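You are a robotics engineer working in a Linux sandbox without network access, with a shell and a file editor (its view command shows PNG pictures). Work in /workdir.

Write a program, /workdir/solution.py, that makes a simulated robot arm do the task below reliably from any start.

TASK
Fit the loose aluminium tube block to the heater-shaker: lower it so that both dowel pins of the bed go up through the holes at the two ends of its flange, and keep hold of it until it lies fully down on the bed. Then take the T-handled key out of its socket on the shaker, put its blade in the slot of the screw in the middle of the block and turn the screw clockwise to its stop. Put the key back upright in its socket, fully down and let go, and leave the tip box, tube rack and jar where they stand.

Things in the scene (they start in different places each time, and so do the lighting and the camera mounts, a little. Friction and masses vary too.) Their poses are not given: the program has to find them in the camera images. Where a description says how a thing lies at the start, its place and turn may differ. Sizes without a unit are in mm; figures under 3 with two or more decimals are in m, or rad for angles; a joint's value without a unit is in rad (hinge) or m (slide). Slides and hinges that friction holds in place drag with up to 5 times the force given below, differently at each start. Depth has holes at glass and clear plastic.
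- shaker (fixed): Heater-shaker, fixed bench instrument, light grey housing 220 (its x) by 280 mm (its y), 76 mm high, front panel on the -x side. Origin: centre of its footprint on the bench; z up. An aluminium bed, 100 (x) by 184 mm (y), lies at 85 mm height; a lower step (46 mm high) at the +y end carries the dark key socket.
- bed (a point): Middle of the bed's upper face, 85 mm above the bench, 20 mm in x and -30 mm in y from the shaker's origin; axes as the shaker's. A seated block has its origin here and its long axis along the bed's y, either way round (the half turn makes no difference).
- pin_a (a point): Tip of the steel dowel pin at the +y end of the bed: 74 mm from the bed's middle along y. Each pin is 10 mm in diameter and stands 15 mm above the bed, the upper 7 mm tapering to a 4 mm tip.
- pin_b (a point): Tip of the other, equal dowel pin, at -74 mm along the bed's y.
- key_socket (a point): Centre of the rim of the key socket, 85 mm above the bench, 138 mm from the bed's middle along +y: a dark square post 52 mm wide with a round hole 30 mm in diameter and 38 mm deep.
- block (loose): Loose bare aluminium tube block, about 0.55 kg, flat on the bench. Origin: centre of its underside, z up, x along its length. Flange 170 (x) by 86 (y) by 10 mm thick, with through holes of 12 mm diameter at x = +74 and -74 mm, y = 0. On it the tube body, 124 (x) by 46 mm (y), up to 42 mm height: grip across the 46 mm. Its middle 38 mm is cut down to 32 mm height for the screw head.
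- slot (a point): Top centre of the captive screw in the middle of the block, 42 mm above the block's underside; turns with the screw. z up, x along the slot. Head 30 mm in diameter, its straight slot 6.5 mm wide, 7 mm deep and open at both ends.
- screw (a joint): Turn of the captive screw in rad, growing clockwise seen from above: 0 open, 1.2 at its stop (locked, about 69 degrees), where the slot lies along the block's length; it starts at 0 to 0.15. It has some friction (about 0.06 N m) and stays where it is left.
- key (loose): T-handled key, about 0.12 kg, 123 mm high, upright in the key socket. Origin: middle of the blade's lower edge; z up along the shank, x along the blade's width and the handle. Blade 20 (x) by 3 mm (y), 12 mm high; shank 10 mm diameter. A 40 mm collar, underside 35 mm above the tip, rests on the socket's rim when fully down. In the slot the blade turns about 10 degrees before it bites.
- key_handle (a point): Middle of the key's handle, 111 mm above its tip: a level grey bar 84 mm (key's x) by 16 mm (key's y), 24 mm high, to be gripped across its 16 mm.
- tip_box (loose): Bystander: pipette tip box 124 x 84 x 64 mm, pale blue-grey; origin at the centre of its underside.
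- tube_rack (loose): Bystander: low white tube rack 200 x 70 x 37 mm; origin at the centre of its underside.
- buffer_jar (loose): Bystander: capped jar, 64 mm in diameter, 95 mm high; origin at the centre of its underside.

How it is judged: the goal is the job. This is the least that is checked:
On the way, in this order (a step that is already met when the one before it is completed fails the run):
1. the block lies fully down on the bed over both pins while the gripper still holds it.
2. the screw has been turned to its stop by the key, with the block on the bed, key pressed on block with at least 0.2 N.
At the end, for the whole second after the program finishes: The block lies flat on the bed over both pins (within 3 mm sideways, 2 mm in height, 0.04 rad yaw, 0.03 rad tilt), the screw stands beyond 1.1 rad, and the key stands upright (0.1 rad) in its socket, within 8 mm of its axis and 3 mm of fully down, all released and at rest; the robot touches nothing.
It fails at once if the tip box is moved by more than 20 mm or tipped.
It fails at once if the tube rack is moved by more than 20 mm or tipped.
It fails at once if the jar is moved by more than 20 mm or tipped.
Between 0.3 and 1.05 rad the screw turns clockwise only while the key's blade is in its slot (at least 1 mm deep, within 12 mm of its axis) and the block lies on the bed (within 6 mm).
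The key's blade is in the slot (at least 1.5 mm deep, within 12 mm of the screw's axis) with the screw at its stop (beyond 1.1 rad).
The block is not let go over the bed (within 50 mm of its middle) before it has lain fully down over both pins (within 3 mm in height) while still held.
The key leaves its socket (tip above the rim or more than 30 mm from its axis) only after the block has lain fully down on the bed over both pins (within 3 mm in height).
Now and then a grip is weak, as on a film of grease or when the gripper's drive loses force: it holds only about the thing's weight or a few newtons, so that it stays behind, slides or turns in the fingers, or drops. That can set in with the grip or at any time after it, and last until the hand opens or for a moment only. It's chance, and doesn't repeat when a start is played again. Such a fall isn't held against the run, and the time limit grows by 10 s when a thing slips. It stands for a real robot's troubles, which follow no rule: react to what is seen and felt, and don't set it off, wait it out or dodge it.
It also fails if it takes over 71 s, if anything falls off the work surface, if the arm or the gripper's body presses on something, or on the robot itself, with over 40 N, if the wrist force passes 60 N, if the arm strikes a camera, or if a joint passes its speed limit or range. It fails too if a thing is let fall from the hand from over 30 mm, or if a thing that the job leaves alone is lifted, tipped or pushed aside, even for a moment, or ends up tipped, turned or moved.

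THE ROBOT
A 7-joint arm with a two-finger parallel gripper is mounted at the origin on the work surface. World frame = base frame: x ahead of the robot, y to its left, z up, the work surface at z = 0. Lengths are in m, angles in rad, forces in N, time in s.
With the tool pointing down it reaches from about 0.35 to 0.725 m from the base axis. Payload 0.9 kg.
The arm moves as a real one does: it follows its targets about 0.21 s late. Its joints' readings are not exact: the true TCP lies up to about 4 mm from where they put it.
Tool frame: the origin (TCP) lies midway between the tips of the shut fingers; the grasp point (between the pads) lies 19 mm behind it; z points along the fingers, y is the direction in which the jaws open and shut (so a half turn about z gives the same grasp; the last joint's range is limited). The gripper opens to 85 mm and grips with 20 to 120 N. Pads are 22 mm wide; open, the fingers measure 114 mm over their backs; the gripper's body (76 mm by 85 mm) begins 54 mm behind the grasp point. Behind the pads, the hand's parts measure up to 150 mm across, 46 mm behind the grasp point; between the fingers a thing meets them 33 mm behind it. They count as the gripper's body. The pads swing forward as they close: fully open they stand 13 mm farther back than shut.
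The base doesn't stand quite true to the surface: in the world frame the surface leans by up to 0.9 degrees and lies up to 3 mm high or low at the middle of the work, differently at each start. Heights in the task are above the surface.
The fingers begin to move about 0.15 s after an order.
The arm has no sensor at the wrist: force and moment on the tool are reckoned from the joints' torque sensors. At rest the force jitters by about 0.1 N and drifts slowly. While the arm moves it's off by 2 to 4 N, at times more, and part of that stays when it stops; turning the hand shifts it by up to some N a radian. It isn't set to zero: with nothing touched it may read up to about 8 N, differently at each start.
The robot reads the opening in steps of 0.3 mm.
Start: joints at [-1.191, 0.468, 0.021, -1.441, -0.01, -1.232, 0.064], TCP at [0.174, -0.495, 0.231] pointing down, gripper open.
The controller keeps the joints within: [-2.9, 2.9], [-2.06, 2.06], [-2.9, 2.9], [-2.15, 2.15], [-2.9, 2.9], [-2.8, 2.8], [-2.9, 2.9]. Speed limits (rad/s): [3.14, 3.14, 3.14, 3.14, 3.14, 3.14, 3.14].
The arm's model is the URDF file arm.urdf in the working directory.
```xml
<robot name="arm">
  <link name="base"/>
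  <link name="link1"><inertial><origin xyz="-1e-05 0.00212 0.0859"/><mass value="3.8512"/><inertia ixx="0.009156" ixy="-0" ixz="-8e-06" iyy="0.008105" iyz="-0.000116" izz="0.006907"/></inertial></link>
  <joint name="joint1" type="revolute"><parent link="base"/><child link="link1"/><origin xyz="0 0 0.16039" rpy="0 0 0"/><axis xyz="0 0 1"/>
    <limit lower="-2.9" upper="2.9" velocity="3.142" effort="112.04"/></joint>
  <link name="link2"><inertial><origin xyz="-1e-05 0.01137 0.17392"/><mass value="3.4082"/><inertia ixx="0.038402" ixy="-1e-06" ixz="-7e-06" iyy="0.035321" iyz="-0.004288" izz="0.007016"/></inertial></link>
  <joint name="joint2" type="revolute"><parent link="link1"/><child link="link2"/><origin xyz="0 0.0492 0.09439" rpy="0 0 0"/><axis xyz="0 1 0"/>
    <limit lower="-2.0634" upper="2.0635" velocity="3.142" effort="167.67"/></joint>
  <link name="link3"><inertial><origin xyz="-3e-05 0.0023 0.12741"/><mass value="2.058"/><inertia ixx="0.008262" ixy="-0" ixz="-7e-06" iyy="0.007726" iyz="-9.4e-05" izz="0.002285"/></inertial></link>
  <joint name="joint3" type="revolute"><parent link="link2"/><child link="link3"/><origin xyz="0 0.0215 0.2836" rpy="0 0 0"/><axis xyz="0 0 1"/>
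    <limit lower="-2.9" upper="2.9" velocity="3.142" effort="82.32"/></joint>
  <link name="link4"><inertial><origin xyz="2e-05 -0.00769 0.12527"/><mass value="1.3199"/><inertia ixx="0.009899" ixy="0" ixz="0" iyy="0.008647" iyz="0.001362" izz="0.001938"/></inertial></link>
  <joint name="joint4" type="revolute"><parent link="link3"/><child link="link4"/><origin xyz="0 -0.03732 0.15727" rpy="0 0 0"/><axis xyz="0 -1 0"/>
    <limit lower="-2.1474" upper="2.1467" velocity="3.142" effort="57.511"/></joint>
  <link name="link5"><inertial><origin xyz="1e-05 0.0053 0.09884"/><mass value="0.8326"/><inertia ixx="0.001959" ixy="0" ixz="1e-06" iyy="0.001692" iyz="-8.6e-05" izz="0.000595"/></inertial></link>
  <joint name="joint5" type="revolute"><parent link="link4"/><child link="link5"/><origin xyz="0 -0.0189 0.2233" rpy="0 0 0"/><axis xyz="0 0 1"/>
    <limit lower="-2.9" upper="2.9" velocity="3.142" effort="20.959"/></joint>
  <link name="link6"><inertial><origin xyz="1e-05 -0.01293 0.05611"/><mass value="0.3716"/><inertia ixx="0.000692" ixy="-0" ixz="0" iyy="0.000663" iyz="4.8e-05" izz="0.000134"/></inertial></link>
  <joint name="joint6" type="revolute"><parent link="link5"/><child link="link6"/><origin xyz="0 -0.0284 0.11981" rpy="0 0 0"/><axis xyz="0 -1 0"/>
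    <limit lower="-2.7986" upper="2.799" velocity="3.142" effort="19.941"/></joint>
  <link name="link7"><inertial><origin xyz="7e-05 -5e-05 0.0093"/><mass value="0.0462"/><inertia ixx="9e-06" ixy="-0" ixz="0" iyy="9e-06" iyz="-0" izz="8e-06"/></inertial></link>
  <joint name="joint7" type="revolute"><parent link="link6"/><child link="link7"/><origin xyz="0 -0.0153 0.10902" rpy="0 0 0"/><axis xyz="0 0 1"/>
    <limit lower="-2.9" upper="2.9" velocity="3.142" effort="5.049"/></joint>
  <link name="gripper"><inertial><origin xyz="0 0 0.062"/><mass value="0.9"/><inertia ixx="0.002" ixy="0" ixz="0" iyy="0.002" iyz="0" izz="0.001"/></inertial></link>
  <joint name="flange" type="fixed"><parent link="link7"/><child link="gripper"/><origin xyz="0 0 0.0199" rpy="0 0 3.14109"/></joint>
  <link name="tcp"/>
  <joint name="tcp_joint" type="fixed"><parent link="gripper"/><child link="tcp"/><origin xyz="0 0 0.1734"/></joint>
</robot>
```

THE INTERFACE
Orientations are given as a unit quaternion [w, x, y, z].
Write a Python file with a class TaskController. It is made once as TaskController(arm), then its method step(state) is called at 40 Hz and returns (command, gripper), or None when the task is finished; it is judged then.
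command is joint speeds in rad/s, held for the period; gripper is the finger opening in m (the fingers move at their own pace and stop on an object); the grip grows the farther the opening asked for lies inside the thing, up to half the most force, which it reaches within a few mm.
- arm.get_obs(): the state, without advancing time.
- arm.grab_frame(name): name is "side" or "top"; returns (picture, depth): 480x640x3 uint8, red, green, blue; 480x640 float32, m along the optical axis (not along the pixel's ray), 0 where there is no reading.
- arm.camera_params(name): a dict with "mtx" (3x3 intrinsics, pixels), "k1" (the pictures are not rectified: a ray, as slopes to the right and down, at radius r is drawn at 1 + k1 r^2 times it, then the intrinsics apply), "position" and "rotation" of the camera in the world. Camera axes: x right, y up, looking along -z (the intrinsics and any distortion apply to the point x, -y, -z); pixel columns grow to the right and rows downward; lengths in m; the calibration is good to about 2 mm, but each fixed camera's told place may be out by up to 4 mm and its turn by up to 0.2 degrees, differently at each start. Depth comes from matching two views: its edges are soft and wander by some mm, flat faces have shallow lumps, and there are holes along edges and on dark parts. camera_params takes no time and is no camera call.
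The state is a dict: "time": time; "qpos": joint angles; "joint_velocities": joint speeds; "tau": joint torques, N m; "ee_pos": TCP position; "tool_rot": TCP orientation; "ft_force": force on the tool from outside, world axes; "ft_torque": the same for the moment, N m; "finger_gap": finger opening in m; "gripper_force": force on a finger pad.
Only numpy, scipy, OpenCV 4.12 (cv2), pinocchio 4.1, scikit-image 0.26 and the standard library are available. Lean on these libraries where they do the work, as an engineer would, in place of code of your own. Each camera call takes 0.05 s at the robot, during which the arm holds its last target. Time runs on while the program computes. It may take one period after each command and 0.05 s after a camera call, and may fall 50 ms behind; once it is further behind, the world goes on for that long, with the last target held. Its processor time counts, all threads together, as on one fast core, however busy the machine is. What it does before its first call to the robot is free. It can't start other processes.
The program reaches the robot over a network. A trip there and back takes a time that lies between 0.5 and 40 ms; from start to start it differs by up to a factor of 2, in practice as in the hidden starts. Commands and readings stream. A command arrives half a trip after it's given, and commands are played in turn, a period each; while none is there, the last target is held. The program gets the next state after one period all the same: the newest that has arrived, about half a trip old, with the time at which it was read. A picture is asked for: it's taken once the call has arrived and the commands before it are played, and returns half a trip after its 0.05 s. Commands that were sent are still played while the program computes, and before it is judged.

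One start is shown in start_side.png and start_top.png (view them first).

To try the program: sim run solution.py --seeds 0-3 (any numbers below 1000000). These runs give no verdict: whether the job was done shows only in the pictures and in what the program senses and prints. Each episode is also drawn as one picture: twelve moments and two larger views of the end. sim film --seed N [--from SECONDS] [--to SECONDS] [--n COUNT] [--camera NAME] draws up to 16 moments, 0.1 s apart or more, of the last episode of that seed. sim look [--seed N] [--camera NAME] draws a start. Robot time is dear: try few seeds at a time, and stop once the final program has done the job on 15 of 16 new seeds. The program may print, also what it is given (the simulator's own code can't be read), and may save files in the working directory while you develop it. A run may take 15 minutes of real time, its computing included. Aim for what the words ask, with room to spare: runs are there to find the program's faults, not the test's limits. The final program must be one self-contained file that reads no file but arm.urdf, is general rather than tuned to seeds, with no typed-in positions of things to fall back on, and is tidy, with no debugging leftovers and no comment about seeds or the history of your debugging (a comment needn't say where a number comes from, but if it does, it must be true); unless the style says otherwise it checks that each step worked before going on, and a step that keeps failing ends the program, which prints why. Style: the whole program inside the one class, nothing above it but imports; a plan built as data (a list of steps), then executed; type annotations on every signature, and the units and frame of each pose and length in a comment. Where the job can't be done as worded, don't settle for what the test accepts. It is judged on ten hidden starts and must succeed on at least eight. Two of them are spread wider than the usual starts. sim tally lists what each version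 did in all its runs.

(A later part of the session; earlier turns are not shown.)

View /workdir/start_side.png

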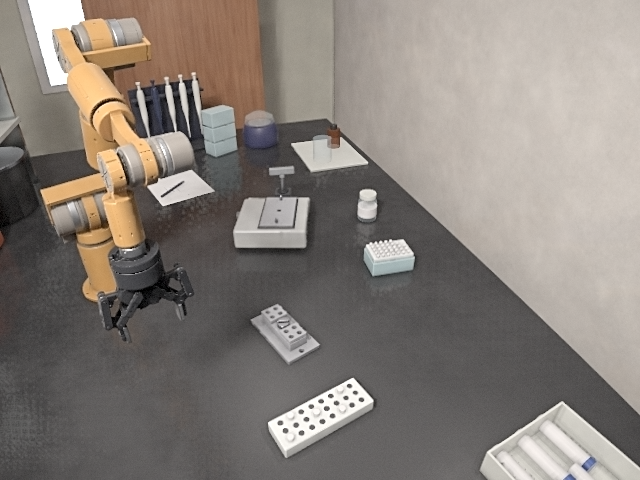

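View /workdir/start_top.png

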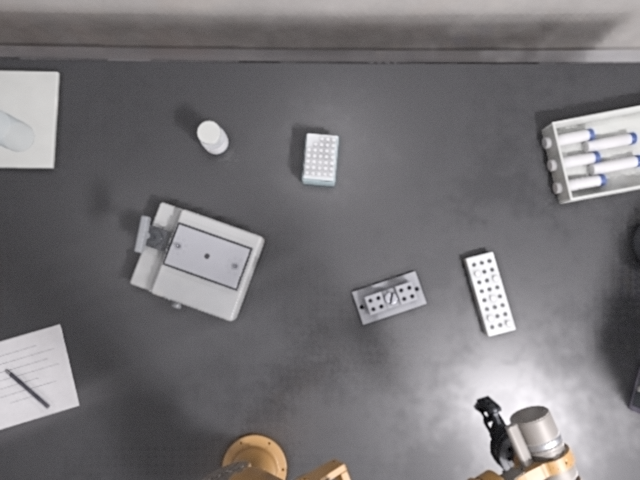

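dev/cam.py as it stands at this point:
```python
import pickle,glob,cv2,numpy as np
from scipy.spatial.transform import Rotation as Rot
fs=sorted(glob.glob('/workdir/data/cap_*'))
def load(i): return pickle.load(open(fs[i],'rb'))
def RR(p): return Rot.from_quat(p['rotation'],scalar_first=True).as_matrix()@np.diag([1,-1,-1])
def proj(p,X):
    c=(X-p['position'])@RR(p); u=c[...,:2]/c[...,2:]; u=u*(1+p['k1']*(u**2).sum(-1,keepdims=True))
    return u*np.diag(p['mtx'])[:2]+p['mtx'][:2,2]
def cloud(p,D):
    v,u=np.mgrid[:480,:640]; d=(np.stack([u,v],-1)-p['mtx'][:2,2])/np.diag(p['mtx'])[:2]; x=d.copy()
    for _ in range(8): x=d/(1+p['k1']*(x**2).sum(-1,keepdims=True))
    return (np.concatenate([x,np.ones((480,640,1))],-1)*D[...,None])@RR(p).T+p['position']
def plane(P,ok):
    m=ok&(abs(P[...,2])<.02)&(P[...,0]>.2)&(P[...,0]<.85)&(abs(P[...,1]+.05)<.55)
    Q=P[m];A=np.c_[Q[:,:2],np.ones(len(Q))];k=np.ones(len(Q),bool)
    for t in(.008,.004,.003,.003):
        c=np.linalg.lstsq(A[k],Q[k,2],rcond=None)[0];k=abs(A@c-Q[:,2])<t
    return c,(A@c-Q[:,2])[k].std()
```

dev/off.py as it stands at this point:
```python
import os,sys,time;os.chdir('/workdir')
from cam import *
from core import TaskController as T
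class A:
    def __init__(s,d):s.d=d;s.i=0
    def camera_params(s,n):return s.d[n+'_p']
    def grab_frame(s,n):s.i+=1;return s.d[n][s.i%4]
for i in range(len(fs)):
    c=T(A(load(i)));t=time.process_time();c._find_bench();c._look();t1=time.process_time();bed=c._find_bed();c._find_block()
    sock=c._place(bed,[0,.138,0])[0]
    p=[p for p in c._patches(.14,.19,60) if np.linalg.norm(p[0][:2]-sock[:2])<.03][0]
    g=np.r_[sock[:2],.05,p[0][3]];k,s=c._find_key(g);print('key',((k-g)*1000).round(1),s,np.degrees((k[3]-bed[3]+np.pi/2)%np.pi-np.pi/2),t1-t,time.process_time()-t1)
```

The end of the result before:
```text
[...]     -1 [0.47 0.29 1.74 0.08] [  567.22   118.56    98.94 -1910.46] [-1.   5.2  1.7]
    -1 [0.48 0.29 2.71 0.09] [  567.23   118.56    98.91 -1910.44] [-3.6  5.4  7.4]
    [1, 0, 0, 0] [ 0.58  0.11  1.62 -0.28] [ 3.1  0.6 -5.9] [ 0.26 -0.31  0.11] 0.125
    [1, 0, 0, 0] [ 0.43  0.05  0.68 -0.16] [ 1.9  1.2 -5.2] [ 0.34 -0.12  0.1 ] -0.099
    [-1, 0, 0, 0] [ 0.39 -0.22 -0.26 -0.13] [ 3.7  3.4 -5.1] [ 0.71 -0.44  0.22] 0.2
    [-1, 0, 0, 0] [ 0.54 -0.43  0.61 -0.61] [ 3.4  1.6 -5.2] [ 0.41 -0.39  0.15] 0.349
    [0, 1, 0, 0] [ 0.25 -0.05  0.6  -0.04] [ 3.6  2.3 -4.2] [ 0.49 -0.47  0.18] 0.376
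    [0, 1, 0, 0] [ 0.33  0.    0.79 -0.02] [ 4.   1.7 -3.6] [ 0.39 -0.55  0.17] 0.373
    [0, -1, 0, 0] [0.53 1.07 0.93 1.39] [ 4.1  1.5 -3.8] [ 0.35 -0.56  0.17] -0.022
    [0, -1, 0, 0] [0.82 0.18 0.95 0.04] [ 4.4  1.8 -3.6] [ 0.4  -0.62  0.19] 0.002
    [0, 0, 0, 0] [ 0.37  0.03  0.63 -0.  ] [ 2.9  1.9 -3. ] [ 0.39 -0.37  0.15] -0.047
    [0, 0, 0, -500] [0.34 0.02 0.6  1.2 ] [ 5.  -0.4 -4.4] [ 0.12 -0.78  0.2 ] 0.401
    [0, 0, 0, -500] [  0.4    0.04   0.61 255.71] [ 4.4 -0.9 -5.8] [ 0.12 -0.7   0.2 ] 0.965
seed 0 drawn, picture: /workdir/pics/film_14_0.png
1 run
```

```bash
cd /workdir; cat > solution.py <<'E'
import itertools
from typing import Any, Callable, Generator, Optional

import cv2
import numpy as np
import pinocchio as pin
from scipy import ndimage, optimize
from scipy.spatial.transform import Rotation


class TaskController:
    """Seats the tube block on the shaker, locks its screw with the key and puts the key back.

    Units: m, rad, s, N and N m throughout.
    Frame: unless a comment names another, poses and heights are in the bench frame, whose z = 0 is
    the bench's surface and whose x and y lie along the world's, as the top camera sees them.
    A pose is (x, y, z, yaw). A hand pose is the TCP's, with the tool pointing down at the bench
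    and yaw the direction of the tool's x.
    """

    Action = Generator[None, None, Any]  # yields once per control period

    PERIOD = 0.025  # s
    TRIES = 4  # failures of one step that end the program
    JOINT_SPEED = 2.4  # rad/s
    WRIST_RANGE = 2.7  # rad, use made of the last joint's range
    UP = np.array([0.0, 0.0, 1.0, 0.0])  # pose change of 1 m along the bench's z

    BED_HEIGHT = 0.085  # m above the bench; the socket's rim is as high
    PIN_HEIGHT = 0.015  # m above the bed
    SOCKET = np.array([0.0, 0.138, 0.0])  # m, bed frame: centre of the socket's rim
    # m, block frame: the dark tube wells in the top of the body
    WELLS = np.array([[x, y, 0.042] for x in (-0.051, -0.030, 0.030, 0.051) for y in (-0.011, 0.011)])
    BLOCK_WIDTH = 0.046  # m, across the tube body
    BLOCK_OPENING = 0.072  # m, jaws on the way down to the block
    FLANGE_TOUCH = 0.002  # m, block frame: TCP height when the jaws, so far open, touch the flange
    BLOCK_GRIP = 0.011  # m, block frame: TCP height in the grip
    CARRY_HEIGHT = 0.115  # m above the bench: underside of the carried block
    SLOT_TOP = 0.042  # m, block frame: top of the screw
    SLOT_DEPTH = 0.007  # m
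    BLADE_PLAY = 0.18  # rad the blade turns in the slot before it bites
    KEY_SUNK = 0.035  # m from the key's tip up to its collar
    KEY_WIDTH = 0.016  # m, across the handle
    KEY_OPENING = 0.045  # m, jaws around the handle
    KEY_GRIP = 0.092  # m, key frame: TCP height in the grip
    CLEAR_HEIGHT = 0.245  # m above the bench: TCP clears the key, or a held key clears the block

    def __init__(self, arm: Any) -> None:
        self.arm = arm
        self.model = pin.buildModelFromUrdf("arm.urdf")
        self.data = self.model.createData()
        self.tcp = self.model.getFrameId("tcp")
        self.cameras = {name: arm.camera_params(name) for name in ("top", "side")}
        self.rays = {name: self._rays(params) for name, params in self.cameras.items()}
        self.joints: Optional[np.ndarray] = None  # rad, commanded
        self.opening = 0.085  # m, commanded
        self.held = 0.0  # m, width of the thing in the fingers; 0 with none
        # Each step: its name, its action, what to do when it fails, and the step to go on from then.
        self.plan = [
            ("survey", self._survey, self._pause, "survey"),
            ("find block", self._find_block, self._stand_clear, "find block"),
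            ("grip block", self._grip_block, self._put_block_back, "find block"),
            ("carry block", self._carry_block, self._put_block_back, "find block"),
            ("sight block", self._sight_block, self._put_block_back, "find block"),
            ("seat block", self._seat_block, self._put_block_back, "find block"),
            ("release block", self._release_block, self._stand_clear, "find block"),
            ("find key", self._find_key, self._stand_clear, "find key"),
            ("grip key", self._grip_key, self._put_key_back, "find key"),
            ("insert blade", self._insert_blade, self._put_key_back, "find key"),
            ("turn screw", self._turn_screw, self._put_key_back, "find key"),
            ("return key", self._return_key, self._put_key_back, "find key"),
            ("check result", self._check_result, self._pause, "find key"),
        ]
        self.program = self._execute()

    def step(self, state: dict) -> Optional[tuple[np.ndarray, float]]:
        """Advance the plan by one period; returns joint speeds (rad/s) and the opening (m)."""
        self.state = state
        if self.joints is None:
            self.joints = np.array(state["qpos"])
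        before = self.joints
        try:
            next(self.program)
        except StopIteration:
            return None
        return (self.joints - before) / self.PERIOD, self.opening

    def _execute(self) -> Action:
        """Run the plan. A step reports that it has not worked by raising RuntimeError."""
        names = [step[0] for step in self.plan]
        failures = dict.fromkeys(names, 0)
        index = 0
        while index < len(self.plan):
            name, action, recover, resume = self.plan[index]
            try:
                yield from action()
                index += 1
                continue
            except RuntimeError as fault:
                failures[name] += 1
                print(f"{self.state['time']:.1f} s: '{name}' failed: {fault}")
            try:
                yield from recover()
            except RuntimeError as fault:
                print(f"Stopped: could not recover from '{name}': {fault}")
                return
            if failures[name] == self.TRIES:
                print(f"Stopped: '{name}' failed {self.TRIES} times.")
                return
            index = names.index(resume)
        print(f"Done after {self.state['time']:.1f} s.")

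    @staticmethod
    def _require(condition: bool, fault: str) -> None:
        if not condition:
            raise RuntimeError(fault)

    # ---------------------------------------------------------------- steps: the block

    def _survey(self) -> Action:
        self._locate_bench()
        self.target = self._hand()  # commanded hand pose
        self._look()
        self.bed = self._locate_bed()  # pose
        self.socket = self._offset(self.bed, self.SOCKET)  # pose
        self.spot: Optional[np.ndarray] = None  # pose in which the block was first found
        yield

    def _find_block(self) -> Action:
        self._look()
        self.block = self._locate_block()  # pose
        if self.spot is None:
            self.spot = self.block
        yield

    def _grip_block(self) -> Action:
        """Feel for the flange with the fingertips, which tells the hand's height, then grip."""
        block = self._facing(self.block, self._azimuth(self.block))
        self.opening = self.BLOCK_OPENING
        yield from self._travel(block + 0.075 * self.UP, block[2] + 0.12)
        touch = block[2] + self.FLANGE_TOUCH
        blocked = yield from self._lower(touch + 0.012, 0.08, 12)
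        self._require(not blocked, "the hand met something above the flange")
        touched = yield from self._lower(touch - 0.014, 0.015, 6)
        self._require(touched, "the fingertips did not find the flange")
        self._correct(np.array([0, 0, touch - self._hand()[2]]))
        yield from self._move(block + (self.BLOCK_GRIP + 0.001) * self.UP)
        yield from self._settle()
        self.in_hand = np.array([0, 0, block[2] - self._hand()[2]])  # m from the TCP, hand's yaw: block
        yield from self._close(self.BLOCK_WIDTH)

    def _carry_block(self) -> Action:
        height = self.CARRY_HEIGHT - self.in_hand[2]
        towards = self._azimuth(self.camera.translation[:2] - self.bed[:2])
        seated = self.bed[3] + np.pi / 2
        towards = self._half_turn(towards, self.target[3])
        seated = self._half_turn(seated, towards)
        yaws = np.array([towards - 0.55, towards + 0.55, seated])
        yaws += self._unwind(self.bed, yaws)
        if abs(yaws[2] - yaws[0]) < abs(yaws[2] - yaws[1]):
            yaws = yaws[[1, 0, 2]]
        self.views = [np.r_[self.bed[:2], height, yaw] for yaw in yaws[:2]]  # hand poses
        self.seated = np.r_[self.bed[:3], yaws[2]]  # pose of the block when on the bed
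        yield from self._travel(self.views[0], height)

    def _sight_block(self) -> Action:
        """See the held block at two turns of the hand; the centre it turns about is the true TCP."""
        rows, misses = [], []
        for view in self.views:
            yield from self._move(view)
            yield from self._settle()
            self._look()
            hand = self._hand()
            seen = self._locate_held_block(hand + self.in_hand[2] * self.UP)
            rows.append(np.c_[np.eye(2), pin.rpy.rpyToMatrix(0, 0, hand[3])[:2, :2]])
            misses.append(seen[:2] - hand[:2])
        error, offset = np.linalg.solve(np.vstack(rows), np.concatenate(misses)).reshape(2, 2)
        self.note("calib", error * 1000, offset * 1000)
        self._require(abs(offset[1]) < 0.003, "the block moves in the fingers")
        self._correct(np.r_[error, 0])
        self.in_hand[:2] = offset

    def _seat_block(self) -> Action:
        for shift in (0, 0.005, -0.005):  # m along the block
            down = self._offset(self.seated, np.array([shift, 0, 0]) - self.in_hand)
            above = down + (self.PIN_HEIGHT + 0.007) * self.UP
            yield from self._move(above + 0.005 * self.UP)
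            yield from self._align(above)
            touched = yield from self._lower(down[2] - 0.009, 0.015, 18)
            gap = self._hand()[2] - down[2]
            self.note("seat", touched, gap * 1000, (self._hand() - down) * 1000)
            if touched and gap < 0.003:
                self._look()
                seen = self._locate_held_block(self.seated)
                self.note("seen", (seen - self.seated) * 1000)
                if np.linalg.norm(seen[:2] - self.bed[:2]) < 0.003:
                    self._correct(np.array([0, 0, -gap]))
                    return
            yield from self._rise(above[2] + 0.005)
        raise RuntimeError("the block does not go down over the pins")

    def _release_block(self) -> Action:
        yield from self._open(self.BLOCK_OPENING)
        yield from self._stand_clear()
        self._look()
        self._check_block()

    def _put_block_back(self) -> Action:
        """Set whatever is still in the fingers down where the block first lay, and clear the view."""
        gripped, self.held = self.opening < self.BLOCK_OPENING, 0.0
        yield from self._rise(self.CARRY_HEIGHT + 0.04)
        yield from self._settle()
        if gripped and self.state["finger_gap"] > 0.005:
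            yield from self._travel(self._facing(self.spot, self._azimuth(self.spot)) + 0.06 * self.UP, self.target[2])
            yield from self._lower(0.0, 0.03, 15)
        yield from self._open(self.BLOCK_OPENING)
        yield from self._stand_clear()

    # ---------------------------------------------------------------- steps: the key

    def _find_key(self) -> Action:
        self._look()
        self._check_block()
        self.slot = self._locate_slot()  # pose of the top of the screw, x along the slot
        self.key = self._locate_key()  # pose
        yield

    def _grip_key(self) -> Action:
        turn = self._turn_left()
        key = self._facing(self.key, self._azimuth(self.bed) + 0.8)
        self.opening = self.KEY_OPENING
        yield from self._travel(key + (self.KEY_GRIP + 0.045) * self.UP, self.CLEAR_HEIGHT - 0.03)
        yield from self._settle()
        blocked = yield from self._lower(key[2] + self.KEY_GRIP, 0.07, 10)
        self._require(not blocked, "the hand met something above the handle")
        self.key_grip = self._hand()[2] - key[2]  # m, key frame: TCP height
        yield from self._close(self.KEY_WIDTH)
        yield from self._rise(self.CLEAR_HEIGHT - 0.01)

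    def _insert_blade(self) -> Action:
        """Lower the blade on the screw; where it lands on the head, try again to either side."""
        slot = self._facing(self.slot, self.target[3])
        slot[3] += self._unwind(slot, slot[3] - np.array([0, self._turn_left() + 0.4]))
        for shift in (0, 0.0025, -0.0025, 0.005, -0.005):  # m across the slot
            top = self._offset(slot, np.array([0, shift, self.key_grip]))
            yield from self._move(top + 0.012 * self.UP, 0.25)
            yield from self._align(top + 0.005 * self.UP)
            touched = yield from self._lower(top[2] - self.SLOT_DEPTH - 0.006, 0.012, 6)
            depth = top[2] - self._hand()[2]
            self.note("blade", shift, touched, depth * 1000, (self._hand() - top) * 1000)
            self._require(touched, "the key slides in the fingers")
            if depth > 0.004:
                return
            yield from self._rise(top[2] + 0.008)
        raise RuntimeError("the blade does not find the slot")

    def _turn_screw(self) -> Action:
        """Turn clockwise, pressing lightly, until the moment on the tool shows the stop."""
        locked = self.target[3] - self._turn_left()  # hand's yaw along the block
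        bite = locked - self.BLADE_PLAY
        rest = self.state["ft_torque"][2]
        moment = 0.0
        while self.target[3] > bite - 0.2 and (moment < 0.6 or self._hand()[3] > bite + 0.12):
            speed = np.clip(3 * (self.target[3] - bite), 0.2, 0.8)  # rad/s
            yield from self._send(self.target - [0, 0, 0, speed * self.PERIOD])
            moment = self.state["ft_torque"][2] - rest
            if moment > 1.5:
                break
        self.note("turn", moment, self._hand()[3] - bite, self.target[3] - bite)
        yield from self._move(np.r_[self.target[:3], locked - 0.03])
        yield from self._settle()
        self._require(moment >= 0.6, "no stop was felt")

    def _return_key(self) -> Action:
        yield from self._rise(self.CLEAR_HEIGHT - 0.01)
        rim = np.r_[self.socket[:3], self.target[3]] + self.key_grip * self.UP
        for shift in (0, 0.007, -0.007, 0.014, -0.014):  # m along the blade
            top = self._offset(rim, np.array([shift, 0, 0]))
            yield from self._travel(top + 0.015 * self.UP, self.target[2])
            yield from self._settle()
            blocked = yield from self._lower(top[2] - self.KEY_SUNK + 0.008, 0.03, 6)
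            if not blocked:
                yield from self._lower(top[2] - self.KEY_SUNK - 0.01, 0.015, 5)
            self.note("return", shift, blocked, (self._hand() - top) * 1000)
            if top[2] - self._hand()[2] > 0.018:
                yield from self._open(self.KEY_OPENING)
                yield from self._stand_clear()
                return
            yield from self._rise(top[2] + 0.015)
        raise RuntimeError("the blade does not find the socket")

    def _put_key_back(self) -> Action:
        if self.opening < self.KEY_OPENING and self.state["finger_gap"] > 0.005:
            self.held = 0.0
            yield from self._return_key()
        else:
            yield from self._open(self.KEY_OPENING)
            yield from self._stand_clear()

    def _check_result(self) -> Action:
        yield from self._find_key()
        self.note("final", self._turn_left(), (self.key - self.socket)[:2] * 1000)
        self._require(self._turn_left() < 0.08, "the screw is short of its stop")
        self._require(np.linalg.norm(self.key[:2] - self.socket[:2]) < 0.007, "the key is off the socket's axis")

    def _turn_left(self) -> float:
        """Clockwise turn (rad) from the slot as last seen to the screw's stop."""
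        return self._half_turn(self.slot[3] - self.block[3], 0.6)

    def _check_block(self) -> None:
        self.block, score = self._fit_wells(self.seated, self.WELLS, [0.006, 0.006, 0, 0.06])
        miss = self.block - self.seated
        self.note("block", miss * 1000, score)
        self._require(score > 0.15 and np.linalg.norm(miss[:2]) < 0.003 and abs(miss[3]) < 0.03,
                      "the block is not seen over the pins")

    # ---------------------------------------------------------------- motion

    def _hand(self) -> np.ndarray:
        """Measured hand pose, its yaw counted as the target's is."""
        rotation = Rotation.from_quat(self.state["tool_rot"], scalar_first=True).as_matrix()
        hand = self.bench.actInv(pin.SE3(rotation, np.array(self.state["ee_pos"])))
        joints = self.state["qpos"]
        return np.r_[hand.translation, self._half_turn(self._azimuth(hand.rotation[:, 0]), joints[0] - joints[6])]

    def _correct(self, error: np.ndarray) -> None:
        """Take note that the hand truly lies `error` (m) from where it was thought to."""
        self.bench = self.bench * pin.SE3(np.eye(3), -error)
        self.target = self.target + np.r_[error, 0]

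    def _send(self, pose: np.ndarray) -> Action:
        """Command a hand pose for one period, keeping the elbow upright, and watch the grip."""
        self.target = pose
        goal = self.bench * pin.SE3(pin.rpy.rpyToMatrix(np.pi, 0, pose[3]), pose[:3])  # world frame
        joints = self.joints
        for _ in range(3):
            jacobian = pin.computeFrameJacobian(self.model, self.data, joints, self.tcp, pin.LOCAL_WORLD_ALIGNED)
            now = pin.updateFramePlacement(self.model, self.data, self.tcp)
            error = np.r_[goal.translation - now.translation, pin.log3(goal.rotation @ now.rotation.T), -0.02 * joints[2]]
            jacobian = np.vstack([jacobian, np.eye(7)[2]])
            joints = joints + np.linalg.solve(jacobian.T @ jacobian + 1e-5 * np.eye(7), jacobian.T @ error)
        change = np.clip(joints, self.model.lowerPositionLimit + 0.05, self.model.upperPositionLimit - 0.05) - self.joints
        self.joints = self.joints + change / max(1.0, abs(change).max() / (self.JOINT_SPEED * self.PERIOD))
        yield
        self._require(self.state["finger_gap"] > self.held - 0.005, "it slipped from the fingers")

    def _move(self, goal: np.ndarray, speed: float = 0.5) -> Action:
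        """Command a straight, eased move to a hand pose at up to `speed` (m/s)."""
        start, change = self.target, goal - self.target
        length, turn = np.linalg.norm(change[:3]), abs(change[3])
        duration = max(1.5 * length / speed, 2 * np.sqrt(length), turn / 1.3, 0.8 * np.sqrt(turn))  # s
        for share in np.linspace(0, 1, int(duration / self.PERIOD) + 2)[1:]:
            yield from self._send(start + change * share ** 2 * (3 - 2 * share))

    def _rise(self, height: float) -> Action:
        """Go straight up to a TCP height (m), unless already above it."""
        if height > self.target[2] + 0.001:
            yield from self._move(np.r_[self.target[:2], height, self.target[3]], 0.3)
            yield from self._pause(0.1)

    def _travel(self, goal: np.ndarray, height: float) -> Action:
        """Go up, across no lower than a TCP height (m), and down to a hand pose."""
        yield from self._rise(height)
        yield from self._move(np.r_[goal[:2], max(height, goal[2]), goal[3]])
        yield from self._move(goal, 0.3)

    def _pause(self, duration: float = 0.25) -> Action:
        """Hold still for a time (s)."""
        for _ in range(round(duration / self.PERIOD)):
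            yield
            self._require(self.state["finger_gap"] > self.held - 0.005, "it slipped from the fingers")

    def _settle(self) -> Action:
        """Wait until the arm has caught up with its target."""
        yield from self._pause(0.25)
        for _ in range(12):
            before = self._hand()
            yield from self._pause(0.05)
            if np.linalg.norm((self._hand() - before) * [1, 1, 1, 0.05]) < 0.00015:
                return

    def _align(self, goal: np.ndarray) -> Action:
        """Move to a hand pose, then take the arm's sideways following error out of the target."""
        yield from self._move(goal)
        yield from self._settle()
        yield from self._send(self.target + (goal - self._hand()) * [1, 1, 0, 0])

    def _lower(self, height: float, speed: float, force: float) -> Action:
        """Go down at `speed` (m/s) towards a TCP height (m); returns whether a push of `force` (N)
        stopped the hand, which is then left pressing lightly."""
        rest = self.state["ft_force"][2]
        waited = 0.0
        while waited < 0.3:
            drop = min(speed * self.PERIOD, max(self.target[2] - height, 0))
            waited += self.PERIOD * (drop < 1e-6)
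            yield from self._send(self.target - drop * self.UP)
            if self.state["ft_force"][2] - rest > force:
                yield from self._send(np.r_[self.target[:2], self._hand()[2] - 0.001 - force / 8000, self.target[3]])
                yield from self._pause(0.2)
                return True
        return False

    def _close(self, width: float) -> Action:
        """Grip a thing of a given width (m) and check that it is held."""
        self.opening = 0.0
        yield from self._pause(0.7)
        self.note("grip", self.state["finger_gap"] * 1000, self.state["gripper_force"])
        self._require(abs(self.state["finger_gap"] - width) < 0.004, "the fingers did not close on it")
        self.held = width

    def _open(self, opening: float) -> Action:
        """Let go, to a finger opening (m)."""
        self.held, self.opening = 0.0, opening
        yield from self._pause(0.45)

    def _stand_clear(self) -> Action:
        """Take the empty hand past the socket, out of the top camera's view of the work."""
        azimuth = self._azimuth(self.socket)
        azimuth += 0.3 * np.sign(azimuth - self._azimuth(self.camera.translation))
        goal = np.array([0.54 * np.cos(azimuth), 0.54 * np.sin(azimuth), self.CLEAR_HEIGHT, 0])
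        goal[3] = np.clip(self.target[3], azimuth - 2, azimuth + 2)
        yield from self._travel(goal, self.CLEAR_HEIGHT - 0.03)
        yield from self._pause(0.25)

    # ---------------------------------------------------------------- geometry

    @staticmethod
    def _azimuth(vector: np.ndarray) -> float:
        return float(np.arctan2(vector[1], vector[0]))

    @staticmethod
    def _half_turn(yaw: float, near: float) -> float:
        """The yaw (rad), give or take half turns, that is closest to `near`."""
        return near + (yaw - near + np.pi / 2) % np.pi - np.pi / 2

    def _facing(self, pose: np.ndarray, near: float) -> np.ndarray:
        return np.r_[pose[:3], self._half_turn(pose[3], near)]

    def _unwind(self, pose: np.ndarray, yaws: np.ndarray) -> float:
        """The half turn (rad), if any, that keeps hand yaws at a pose within the last joint's range."""
        wrist = yaws - self._azimuth(pose)
        return 0.0 if abs(wrist).max() < self.WRIST_RANGE else -np.pi * np.sign(wrist.mean())

    @staticmethod
    def _place(poses: np.ndarray, points: np.ndarray) -> np.ndarray:
        """Points (n x 3, m) in the frame of each pose (... x 4) to the bench frame (... x n x 3)."""
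        x, y, z, yaw = np.moveaxis(poses[..., None], -2, 0)
        px, py, pz = np.atleast_2d(points).T
        cos, sin = np.cos(yaw), np.sin(yaw)
        return np.stack([x + cos * px - sin * py, y + sin * px + cos * py, z + pz], -1)

    def _offset(self, pose: np.ndarray, point: np.ndarray) -> np.ndarray:
        """The pose shifted to a point (m) given in its own frame."""
        return np.r_[self._place(pose, point)[0], pose[3]]

    # ---------------------------------------------------------------- vision

    @staticmethod
    def _rays(params: dict) -> np.ndarray:
        """Each pixel's ray at a depth of 1 m, camera frame (x right, y down, z ahead)."""
        rows, columns = np.mgrid[:480, :640]
        drawn = (np.dstack([columns, rows]) - params["mtx"][:2, 2]) / np.diag(params["mtx"])[:2]
        slope = drawn
        for _ in range(6):
            slope = drawn / (1 + params["k1"] * (slope ** 2).sum(-1, keepdims=True))
        return np.dstack([slope, np.ones((480, 640))]).astype(np.float32)

    def _locate_bench(self) -> None:
        """Fit the bench's plane in both cameras. The arm goes by their mean, the top camera by its own."""
        mounts, planes = [], []
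        for name, params in self.cameras.items():
            rotation = Rotation.from_quat(params["rotation"], scalar_first=True).as_matrix() * [1, -1, -1]
            depth = self.arm.grab_frame(name)[1][::3, ::3]
            points = (self.rays[name][::3, ::3] * depth[..., None])[depth > 0] @ rotation.T + params["position"]
            points = points[(np.hypot(points[:, 0], points[:, 1]) < 0.85) & (points[:, 0] > 0.15)]  # m, world
            design, plane = np.c_[points[:, :2], np.ones(len(points))], np.zeros(3)
            for band in (0.02, 0.008, 0.005, 0.004):  # m
                near = abs(design @ plane - points[:, 2]) < band
                plane = np.linalg.lstsq(design[near], points[near, 2], rcond=None)[0]
            self._require(near.sum() > 500, f"the {name} camera does not see the bench")
            mounts.append(pin.SE3(rotation, np.array(params["position"])))
            planes.append(plane)
        own, self.bench = [pin.SE3(pin.exp3(np.array([b, -a, 0])), np.array([0, 0, c]))  # world frame
                           for a, b, c in (planes[0], np.mean(planes, 0))]
        self.camera = own.actInv(mounts[0])  # top camera, bench frame
        self.camera.translation = np.r_[self.bench.actInv(mounts[0]).translation[:2], self.camera.translation[2]]

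    def _look(self) -> None:
        """Take two top pictures; keep their point cloud (m), log brightness and small dark marks."""
        pictures, depths = zip(*[self.arm.grab_frame("top") for _ in range(2)])
        depth = np.where(np.min(depths, 0) > 0, np.mean(depths, 0), np.nan)
        self.cloud = cv2.transform(self.rays["top"] * depth[..., None], self.camera.homogeneous[:3])
        grey = np.mean([cv2.cvtColor(picture, cv2.COLOR_RGB2GRAY) for picture in pictures], 0, dtype=np.float32) + 20
        fine, coarse, around = [cv2.GaussianBlur(grey, (0, 0), sigma) for sigma in (0.8, 2.5, 5)]
        self.shade = ndimage.spline_filter(np.log(grey))
        self.marks = ndimage.spline_filter((coarse - fine) / around)

    def _pixels(self, poses: np.ndarray, points: np.ndarray) -> np.ndarray:
        """Rows and columns in the top picture of points (m) in the frame of each pose."""
        params = self.cameras["top"]
        local = (self._place(poses, points) - self.camera.translation) @ self.camera.rotation
        slope = local[..., :2] / local[..., 2:]
        drawn = slope * (1 + params["k1"] * (slope ** 2).sum(-1, keepdims=True))
        return np.moveaxis(drawn * np.diag(params["mtx"])[:2] + params["mtx"][:2, 2], -1, 0)[::-1]

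    def _sample(self, image: np.ndarray, poses: np.ndarray, points: np.ndarray) -> np.ndarray:
        """Values of a spline-filtered image at points (m) in the frame of each pose."""
        return ndimage.map_coordinates(image, self._pixels(poses, points), prefilter=False, mode="nearest")

    def _heights(self, poses: np.ndarray, points: np.ndarray) -> np.ndarray:
        """Heights (m) seen where points (m) in the frame of each pose would show; 0 in depth holes."""
        return np.nan_to_num(ndimage.map_coordinates(self.cloud[..., 2], self._pixels(poses, points), order=0))

    @staticmethod
    def _fit(score: Callable, guess: np.ndarray, span: list, pitch: list) -> tuple[np.ndarray, float]:
        """The best-scoring pose and its score: a grid of guess +- span at `pitch`, then a local search."""
        counts = np.rint(np.divide(span, pitch)).astype(int)
        grid = guess + (np.indices(2 * counts + 1).reshape(4, -1).T - counts) * pitch
        best = grid[np.argmax(score(grid))]
        basis = np.diag(pitch)[counts > 0]

        def cost(change: np.ndarray) -> float:
            return -score(best + change @ basis)

        simplex = np.vstack([np.zeros(len(basis)), np.eye(len(basis)) / 2])
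        result = optimize.minimize(cost, simplex[0], method="Nelder-Mead",
                                   options={"initial_simplex": simplex, "xatol": 0.02, "fatol": 1})
        return best + result.x @ basis, -result.fun

    def _patches(self, low: float, high: float, least: int) -> list[tuple[np.ndarray, float, float]]:
        """Patches of at least `least` pixels between two heights (m), largest first:
        the pose on the bench of each one's bounding rectangle, its length and its width (m)."""
        x, y, z = np.moveaxis(self.cloud, -1, 0)
        mask = ((z > low) & (z < high) & (x > 0.15) & (np.hypot(x, y) < 0.85)).astype(np.uint8)
        _, labels, stats, _ = cv2.connectedComponentsWithStats(cv2.morphologyEx(mask, cv2.MORPH_OPEN, np.ones((3, 3))))
        patches = []
        for label in np.argsort(-stats[:, cv2.CC_STAT_AREA]):
            if label and stats[label, cv2.CC_STAT_AREA] >= least:
                centre, size, angle = cv2.minAreaRect(self.cloud[labels == label][:, :2])
                patches.append((np.r_[centre, 0, np.radians(angle + 90 * (size[1] > size[0]))], max(size), min(size)))
        return patches

    def _locate_bed(self) -> np.ndarray:
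        """Bed pose: roughly from the shaker's relief, then from the bed's dark border and centre hole."""
        # m, bed frame: points over the shaker, and its heights above the bench there
        x, y = np.mgrid[-0.145:0.11:0.025, -0.125:0.19:0.025].reshape(2, -1)
        outside = (abs(x + 0.02) > 0.11) | (abs(y - 0.03) > 0.14)
        z = np.select([outside, (abs(x) < 0.05) & (abs(y) < 0.092), y < 0.105, abs(x) < 0.026],
                      [0, self.BED_HEIGHT, 0.076, self.BED_HEIGHT], 0.046)
        relief = np.c_[x, y, z - self.BED_HEIGHT]
        border = np.array([[side * 0.052, along, -0.005] for side in (-1, 1) for along in np.linspace(-0.085, 0.085, 12)]
                          + [[along, side * 0.094, -0.005] for side in (-1, 1) for along in np.linspace(-0.04, 0.04, 8)])

        def on_relief(poses: np.ndarray) -> np.ndarray:
            return -np.minimum(abs(self._heights(poses, relief) - z), 0.015).mean(-1)

        def on_border(poses: np.ndarray) -> np.ndarray:
            return self._sample(self.marks, poses, border).mean(-1)

        def on_hole(poses: np.ndarray) -> np.ndarray:
            return self._sample(self.marks, poses, np.zeros(3))[..., 0]

        patches = self._patches(0.066, 0.095, 3000)
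        self._require(bool(patches), "the shaker is not seen")
        bed = patches[0][0] + self.BED_HEIGHT * self.UP
        bed, _ = self._fit(on_relief, bed, [0.04, 0.04, 0, np.pi], [0.01, 0.01, 1, np.pi / 24])
        bed, score = self._fit(on_border, bed, [0.018, 0.018, 0, 0.15], [0.003, 0.003, 1, 0.03])
        self._require(score > 0.07, "the bed's border is not seen")
        centred, score = self._fit(on_hole, bed, [0.001, 0.001, 0, 0], [0.001, 0.001, 1, 1])
        self.note("bed", bed, (centred - bed) * 1000, score)
        return centred if np.linalg.norm(centred - bed) < 0.0015 else bed

    def _fit_wells(self, guess: np.ndarray, wells: np.ndarray, span: list) -> tuple[np.ndarray, float]:
        """Block pose that puts `wells` (m, block frame) on dark marks, and how dark its paler wells are."""
        def on_wells(poses: np.ndarray) -> np.ndarray:
            return np.minimum(self._sample(self.marks, poses, wells), 0.6).mean(-1)

        pose, _ = self._fit(on_wells, guess, span, [0.002, 0.002, 1, 0.04])
        return pose, float(np.sort(self._sample(self.marks, pose, wells))[len(wells) // 4 - 1])

    def _locate_block(self) -> np.ndarray:
        """Block pose: among the patches shaped like its body, the one that shows its wells."""
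        fits = [self._fit_wells(pose, self.WELLS, [0.01, 0.01, 0, 0.2])
                for pose, length, width in self._patches(0.024, 0.055, 250) if 0.1 < length < 0.16 and 0.03 < width < 0.07]
        scores = [score for _, score in fits]
        self.note("find", fits)
        self._require(max(scores, default=0) > 0.15, "the block is not seen")
        return fits[np.argmax(scores)][0]

    def _locate_held_block(self, guess: np.ndarray) -> np.ndarray:
        """Pose of the held block, from the four wells on the camera's side of the hand."""
        distances = np.linalg.norm(self._place(guess, self.WELLS) - self.camera.translation, axis=1)
        wells = self.WELLS[:4] if distances[:4].sum() < distances[4:].sum() else self.WELLS[4:]
        pose, score = self._fit_wells(guess, wells, [0.016, 0.016, 0, 0])
        self.note("held", (pose - guess) * 1000, self._sample(self.marks, pose, wells))
        self._require(score > 0.1, "the block is not seen in the hand")
        return pose

    def _locate_slot(self) -> np.ndarray:
        """Pose of the top of the screw, x along the dark line of its slot."""
        line = np.outer(np.linspace(-0.011, 0.011, 11), [1, 0, 0])  # m, slot frame

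        def on_slot(poses: np.ndarray) -> np.ndarray:
            return self._sample(self.marks, poses, line).mean(-1)

        top = self.block + [0, 0, self.SLOT_TOP, 0.6]
        seen, score = self._fit(on_slot, top, [0, 0.002, 0, 0.8], [1, 0.001, 1, 0.05])
        self.note("slot", (seen - top)[:2] * 1000, seen[3] - self.block[3], score)
        self._require(score > 0.03, "the slot is not seen")
        return np.r_[top[:3], seen[3]]

    def _locate_key(self) -> np.ndarray:
        """Pose of the key standing in its socket, from the edges of its handle."""
        patches = [pose for pose, _, _ in self._patches(0.14, 0.19, 60) if np.linalg.norm(pose[:2] - self.socket[:2]) < 0.03]
        self._require(bool(patches), "the key is not seen in its socket")
        guess = np.r_[self.socket[:2], self.BED_HEIGHT - self.KEY_SUNK, patches[0][3]]
        half = (0.042, 0.008)  # m, key frame: half the handle along x and y
        edges = []  # m, key frame: points along each visible edge, and a short step out across it
        for axis, side in itertools.product((0, 1), (-1, 1)):
            out = side * np.eye(3)[axis]
            line = out * half[axis] + np.outer(np.linspace(-0.8, 0.8, 8) * half[1 - axis], np.eye(3)[1 - axis])
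            faces_camera = (self._place(guess, out)[0] - guess[:3]) @ (self.camera.translation - guess[:3]) > 0
            edges += [(line + [0, 0, z], 0.0015 * out) for z in ((0.123, 0.099) if faces_camera else (0.123,))]

        def on_edges(poses: np.ndarray) -> np.ndarray:
            return sum(abs(self._sample(self.shade, poses, line + out) - self._sample(self.shade, poses, line - out)).mean(-1)
                       for line, out in edges)

        key, score = self._fit(on_edges, guess, [0.008, 0.008, 0, 0.35], [0.002, 0.002, 1, 0.05])
        self.note("key", (key - guess) * 1000, score)
        return key
E
cat > dev/tail.py <<'E'


import pickle as _pk
_Base = TaskController
class TaskController(_Base):
    def __init__(self, arm):
        np.set_printoptions(suppress=True, precision=2, linewidth=200)
        self._log=[]; self._pics=[]; self._n=0
        outer=self
        class A:
            def camera_params(s,n): return arm.camera_params(n)
            def grab_frame(s,n):
                f=arm.grab_frame(n); outer._pics.append((outer.state['time'],n,f[0],f[1].astype(np.float32))); return f
        super().__init__(A())
        self._cur=''
        def wrap(n,a):
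            def g():
                self._cur=n; print(f"[{self.state['time']:.1f}] {n}")
                yield from a()
            return g
        self.plan[:]=[(s[0],wrap(s[0],s[1]))+tuple(s[2:]) for s in self.plan]
    def note(self,*a):
        print('     ',*[round(float(x),3) if isinstance(x,(float,np.floating)) else x for x in a])
    def _dump(self):
        tag='%.4f'%abs(self.cameras['top']['position'][1])
        _pk.dump(dict(log=self._log,pics=self._pics,cams=self.cameras),open(f'data/run_{tag}.pkl','wb')); print('saved',tag)
    def step(self,s):
        try: r=super().step(s)
        except Exception:
            self._dump(); raise
        if hasattr(self,'target'):
            self._log.append((self._cur,s['time'],self.target.copy(),self._hand(),np.array(s['ft_force']),np.array(s['ft_torque']),s['finger_gap'],s['gripper_force'],np.array(s['qpos'])))
        if r is None or (s['time']>70 and not self._n):
            self._n=1; self._dump()
        return r
E
cat > dev/go.sh <<'E'
cd /workdir; cat ${SRC:-solution.py} dev/tail.py $EXTRA > dev/d.py; sim run dev/d.py --seeds $1
E
cat > dev/lg.py <<'E'
import pickle,sys,numpy as np
np.set_printoptions(suppress=True,linewidth=200,precision=2)
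d=pickle.load(open(f'/workdir/data/run_{sys.argv[1]}.pkl','rb'));a,b,n=float(sys.argv[2]),float(sys.argv[3]),int(sys.argv[4])
for r in [r for r in d['log'] if a<=r[1]<=b][::n]:print(r[0][:8],f'{r[1]:.2f}',(r[3]*1000).round(1),((r[3]-r[2])*1000).round(1),r[4].round(1),r[5].round(2),round(r[6]*1000,1),round(r[7],1))
E
sh dev/go.sh 0-1
```

```text
seed 0: stopped at 0.40 s: the program stopped with an error, or used up its computing time (0.4 s, 0.12 s of it while the program computed)
  peaks (forces smoothed over 0.04 s; joint_speed as a share of its limit): {'wrist_N': 0.06, 'joint_speed': 0.0}
  printed:
    Traceback (most recent call last):
      File "/workdir/dev/d.py", line 659, in step
        try: r=super().step(s)
               ~~~~~~~~~~~~^^^
      File "/workdir/dev/d.py", line 83, in step
        next(self.program)
        ~~~~^^^^^^^^^^^^^^
      File "/workdir/dev/d.py", line 96, in _execute
        yield from action()
      File "/workdir/dev/d.py", line 650, in g
        yield from a()
      File "/workdir/dev/d.py", line 124, in _survey
        self.bed = self._locate_bed()  # pose
                   ~~~~~~~~~~~~~~~~^^
      File "/workdir/dev/d.py", line 563, in _locate_bed
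        patches = self._patches(0.066, 0.095, 3000)
      File "/workdir/dev/d.py", line 539, in _patches
        centre, size, angle = cv2.minAreaRect(self.cloud[labels == label][:, :2])
                              ~~~~~~~~~~~~~~~^^^^^^^^^^^^^^^^^^^^^^^^^^^^^^^^^^^^
    cv2.error: OpenCV(4.12.0) /io/opencv/modules/imgproc/src/convhull.cpp:143: error: (-215:Assertion failed) total >= 0 && (depth == CV_32F || depth == CV_32S) in function 'convexHull'
    
    [0.1] survey
    saved 0.1599
seed 1: stopped at 0.41 s: the program stopped with an error, or used up its computing time (0.41 s, 0.1 s of it while the program computed)
  peaks (forces smoothed over 0.04 s; joint_speed as a share of its limit): {'wrist_N': 0.02, 'joint_speed': 0.0}
  printed:
    Traceback (most recent call last):
      File "/workdir/dev/d.py", line 659, in step
        try: r=super().step(s)
               ~~~~~~~~~~~~^^^
      File "/workdir/dev/d.py", line 83, in step
        next(self.program)
        ~~~~^^^^^^^^^^^^^^
      File "/workdir/dev/d.py", line 96, in _execute
        yield from action()
      File "/workdir/dev/d.py", line 650, in g
        yield from a()
      File "/workdir/dev/d.py", line 124, in _survey
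        self.bed = self._locate_bed()  # pose
                   ~~~~~~~~~~~~~~~~^^
      File "/workdir/dev/d.py", line 563, in _locate_bed
        patches = self._patches(0.066, 0.095, 3000)
      File "/workdir/dev/d.py", line 539, in _patches
        centre, size, angle = cv2.minAreaRect(self.cloud[labels == label][:, :2])
                              ~~~~~~~~~~~~~~~^^^^^^^^^^^^^^^^^^^^^^^^^^^^^^^^^^^^
    cv2.error: OpenCV(4.12.0) /io/opencv/modules/imgproc/src/convhull.cpp:143: error: (-215:Assertion failed) total >= 0 && (depth == CV_32F || depth == CV_32S) in function 'convexHull'
    
    [0.1] survey
    saved 0.1386
2 run
```

```bash
cd /workdir; sed -i 's/self.cloud\[labels == label\]\[:, :2\])/self.cloud[labels == label, :2].astype(np.float32))/' solution.py
cat > dev/off.py <<'E'
import os,sys,time;os.chdir('/workdir')
from cam import *
exec(open('solution.py').read())
np.set_printoptions(suppress=True,precision=3,linewidth=200)
class A:
    def __init__(s,d):s.d=d;s.i=0
    def camera_params(s,n):return s.d[n+'_p']
    def grab_frame(s,n):s.i+=1;return s.d[n][s.i%len(s.d[n])]
TaskController.note=lambda s,*a:None
for i in range(int(sys.argv[1]) if len(sys.argv)>1 else 0,len(fs)):
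    d=load(i);c=TaskController(A(d));t=time.process_time();c.state=d['state']
    list(c._survey());list(c._find_block());c.slot=c._locate_slot();k=c._locate_key()
    b=c.block;P=c.cloud.reshape(-1,3);P=P[P[:,2]>.055];L=(P[:,:2]-b[:2])@pin.rpy.rpyToMatrix(0,0,b[3])[:2,:2]
    print(i,c.bed,b,round(c._turn_left(),2),((k-c.socket)[:2]*1000).round(1),round(c._half_turn(k[3]-c.bed[3],0),2),'clear',round(abs(L[abs(L[:,0])<.03,1]).min(initial=1)*1000),round(time.process_time()-t,2))
E
python dev/off.py && sh dev/go.sh 0-1
```

```text
0 [0.57  0.187 0.085 0.315] [ 0.57  -0.277  0.     2.784] 1.14 [-1.1 -1.3] -0.11 clear 1000 0.17
1 [ 0.566  0.118  0.085 -0.339] [ 0.499 -0.077  0.     2.338] 1.08 [-1.1  0.1] 0.26 clear 96 0.15
2 [ 0.582  0.163  0.085 -0.153] [ 0.513 -0.298  0.     2.47 ] 1.16 [-0.5 -0.5] -0.56 clear 303 0.16
3 [ 0.545  0.12   0.085 -0.287] [ 0.421 -0.13   0.     0.554] 1.17 [0.9 1.8] -0.53 clear 1000 0.16
4 [0.539 0.117 0.085 0.056] [ 0.572 -0.338  0.     1.249] 1.12 [0.7 0.7] -0.4 clear 384 0.15
5 [ 0.584  0.138  0.085 -0.296] [ 0.573 -0.133  0.     0.652] 1.12 [-0.5 -0.4] -0.38 clear 228 0.14
6 [0.559 0.181 0.085 0.2  ] [ 0.577 -0.22   0.     2.423] 1.17 [ 0.5 -1. ] -0.17 clear 168 0.14
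7 [ 0.565  0.125  0.085 -0.086] [ 0.546 -0.338  0.     0.145] 1.19 [-1.5 -3. ] -0.01 clear 362 0.14
8 [ 0.565  0.168  0.085 -0.191] [ 0.534 -0.311  0.     2.687] 1.16 [1.6 0.2] 0.39 clear 464 0.15
9 [0.601 0.131 0.085 0.193] [ 0.435 -0.223  0.     2.144] 1.21 [-0.5  0.7] 0.5 clear 272 0.16
10 [ 0.59   0.113  0.085 -0.249] [ 0.416 -0.245  0.     1.823] 1.11 [-0.3  0.4] 0.4 clear 250 0.16
11 [ 0.524  0.136  0.085 -0.329] [ 0.538 -0.282  0.     0.464] 1.11 [-0.9 -0.1] -0.43 clear 374 0.16
seed 0: stopped at 81.00 s: out of time (81.0 s, 0.23 s of it while the program computed)
  peaks (forces smoothed over 0.04 s; joint_speed as a share of its limit): {'wrist_N': 19.5, 'joint_speed': 0.64}
  printed:
    [0.1] survey
          bed [ 0.57  0.12  0.09 -0.34] [-0.02 -0.15  0.    0.  ] 0.304
    [0.5] find block
          find [(array([ 0.45, -0.53,  0.  ,  3.04]), -0.04143297125649342), (array([ 0.5 , -0.08,  0.  ,  2.34]), 0.42775394228590996), (array([0.54, 0.29, 0.  , 2.94]), -0.05115642473770003)]
    [0.6] grip block
          grip 44.662 62.339
    [6.7] carry block
    [8.6] sight block
          held [0.47 1.8  0.   0.  ] [0.51 0.48 0.57 0.53]
          held [-2.17  2.18  0.    0.  ] [0.44 0.43 0.45 0.42]
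          calib [-1.16 -0.18] [2.46 0.71]
    [10.8] seat block
          seat True 0.905 [-0.03 -0.27  0.91 -0.42]
          held [0.15 0.4  0.   0.  ] [0.48 0.49 0.46 0.44]
          seen [0.15 0.4  0.   0.  ]
    [14.2] release block
          block [-0.2   0.22  0.    1.31] 0.447
    [16.9] find key
          block [-0.23  0.22  0.    1.18] 0.45
          slot [0.   0.18] 1.091 0.265
          key [ -0.87   0.2    0.   -49.33] 1.042
    [17.2] grip key
          grip 14.996 61.401
    [21.6] insert blade
          blade 0 True 7.87 [ 0.27 -0.52 -7.87 -0.22]
    [24.7] turn screw
          turn 0.505 -0.155 -0.203
    28.7 s: 'turn screw' failed: no stop was felt
          return 0 False [  0.53   0.1  -35.88   0.07]
    [36.0] find key
          block [-0.17  0.22  0.    2.1 ] 0.444
          slot [0.   1.96] 0.003 0.278
          key [ -0.58  -0.04   0.   -40.67] 1.305
    [36.2] grip key
          grip 14.996 61.963
    [41.5] insert blade
          blade 0 True 4.044 [ 0.22 -0.45 -4.04 -0.17]
    [44.3] turn screw
          turn 0.376 -0.155 -0.204
    46.9 s: 'turn screw' failed: no stop was felt
          return 0 False [  0.5    0.17 -32.18   0.17]
    [53.9] find key
          block [ -0.12   0.27   0.   -13.59] 0.441
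          slot [0.   2.15] 0.008 0.28
          key [ -0.5    0.75   0.   -66.88] 1.317
    [54.1] grip key
          grip 14.996 61.916
    [58.4] insert blade
          blade 0 True 7.889 [ 0.27 -0.49 -7.89 -0.27]
    [61.5] turn screw
          turn 0.56 -0.153 -0.202
    64.1 s: 'turn screw' failed: no stop was felt
          return 0 False [  0.53   0.11 -36.02   0.1 ]
    saved 0.1599
    [71.5] find key
          block [ -0.14   0.26   0.   -13.4 ] 0.445
          slot [0.   2.12] 0.003 0.279
          key [ -0.83  -0.97   0.   -44.07] 1.322
    [71.7] grip key
          grip 14.996 61.831
    [76.0] insert blade
          blade 0 True 7.823 [ 0.2  -0.51 -7.82 -0.29]
    [79.0] turn screw
          turn 0.576 -0.154 -0.204
seed 1: stopped at 81.00 s: out of time (81.0 s, 0.22 s of it while the program computed)
  peaks (forces smoothed over 0.04 s; joint_speed as a share of its limit): {'wrist_N': 25.99, 'joint_speed': 0.63}
  printed:
    [0.1] survey
          bed [0.57 0.19 0.09 0.31] [0.25 0.24 0.   0.  ] 0.327
    [0.5] find block
          find [(array([0.45, 0.29, 0.  , 0.33]), -0.02004382166502635), (array([ 0.57, -0.28,  0.  ,  2.78]), 0.39764783843095447)]
    [0.7] grip block
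          grip 44.662 64.822
    [6.6] carry block
    [8.8] sight block
          held [-0.09  7.58  0.    0.  ] [0.56 0.48 0.53 0.53]
          held [-10.11  10.87   0.     0.  ] [0.42 0.49 0.49 0.39]
          calib [-7.78  1.05] [10.06  0.85]
    [11.1] seat block
          seat True 0.319 [-0.61 -1.11  0.32  0.52]
          held [-0.71 -0.52  0.    0.  ] [0.4  0.48 0.33 0.4 ]
          seen [-0.71 -0.52  0.    0.  ]
    [14.4] release block
          block [-0.23 -0.28  0.   -1.18] 0.44
    [17.2] find key
          block [-0.2  -0.27  0.   -1.49] 0.439
          slot [0.   0.06] 1.15 0.264
          key [ -0.77  -1.46   0.   -62.95] 0.916
    [17.5] grip key
          grip 14.996 60.647
    [22.2] insert blade
          blade 0 True 8.009 [ 0.54 -0.06 -8.01 -0.14]
    [25.6] turn screw
          turn 0.466 -0.155 -0.204
    29.7 s: 'turn screw' failed: no stop was felt
          return 0 False [  0.49   0.2  -36.13   0.09]
    [36.9] find key
          block [-0.22 -0.34  0.   -1.45] 0.435
          slot [ 0.   -1.11] -0.004 0.262
          key [  0.66   0.64   0.   -38.21] 0.766
    [37.1] grip key
          grip 15.322 35.706
    [42.7] insert blade
          blade 0 False 11.822 [  0.27  -0.36 -11.82  -0.04]
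    46.1 s: 'insert blade' failed: the key slides in the fingers
          return 0 False [  0.43   0.29 -43.62   0.15]
    [53.8] find key
          block [-0.22 -0.33  0.   -1.77] 0.434
          slot [ 0.   -1.25] 0.0 0.263
          key [  0.32   0.66   0.   -45.11] 0.718
    [54.0] grip key
          grip 14.996 61.087
    [58.2] insert blade
          blade 0 True 8.112 [ 0.62 -0.46 -8.11  0.11]
    [61.4] turn screw
          turn 0.297 -0.154 -0.205
    64.0 s: 'turn screw' failed: no stop was felt
          return 0 False [  0.43   0.29 -36.24   0.2 ]
    saved 0.1386
    [71.3] find key
          block [-0.31 -0.31  0.   -2.04] 0.444
          slot [ 0.   -1.47] -0.006 0.269
          key [ -0.52  -1.13   0.   -58.22] 0.735
    [71.5] grip key
          grip 15.322 60.748
    [75.7] insert blade
          blade 0 True 7.934 [ 0.62 -0.21 -7.93  0.01]
    [79.0] turn screw
          turn 0.457 -0.152 -0.202
seed 0 drawn, picture: /workdir/pics/film_18_0.png
seed 1 drawn, picture: /workdir/pics/film_18_1.png
2 run
```

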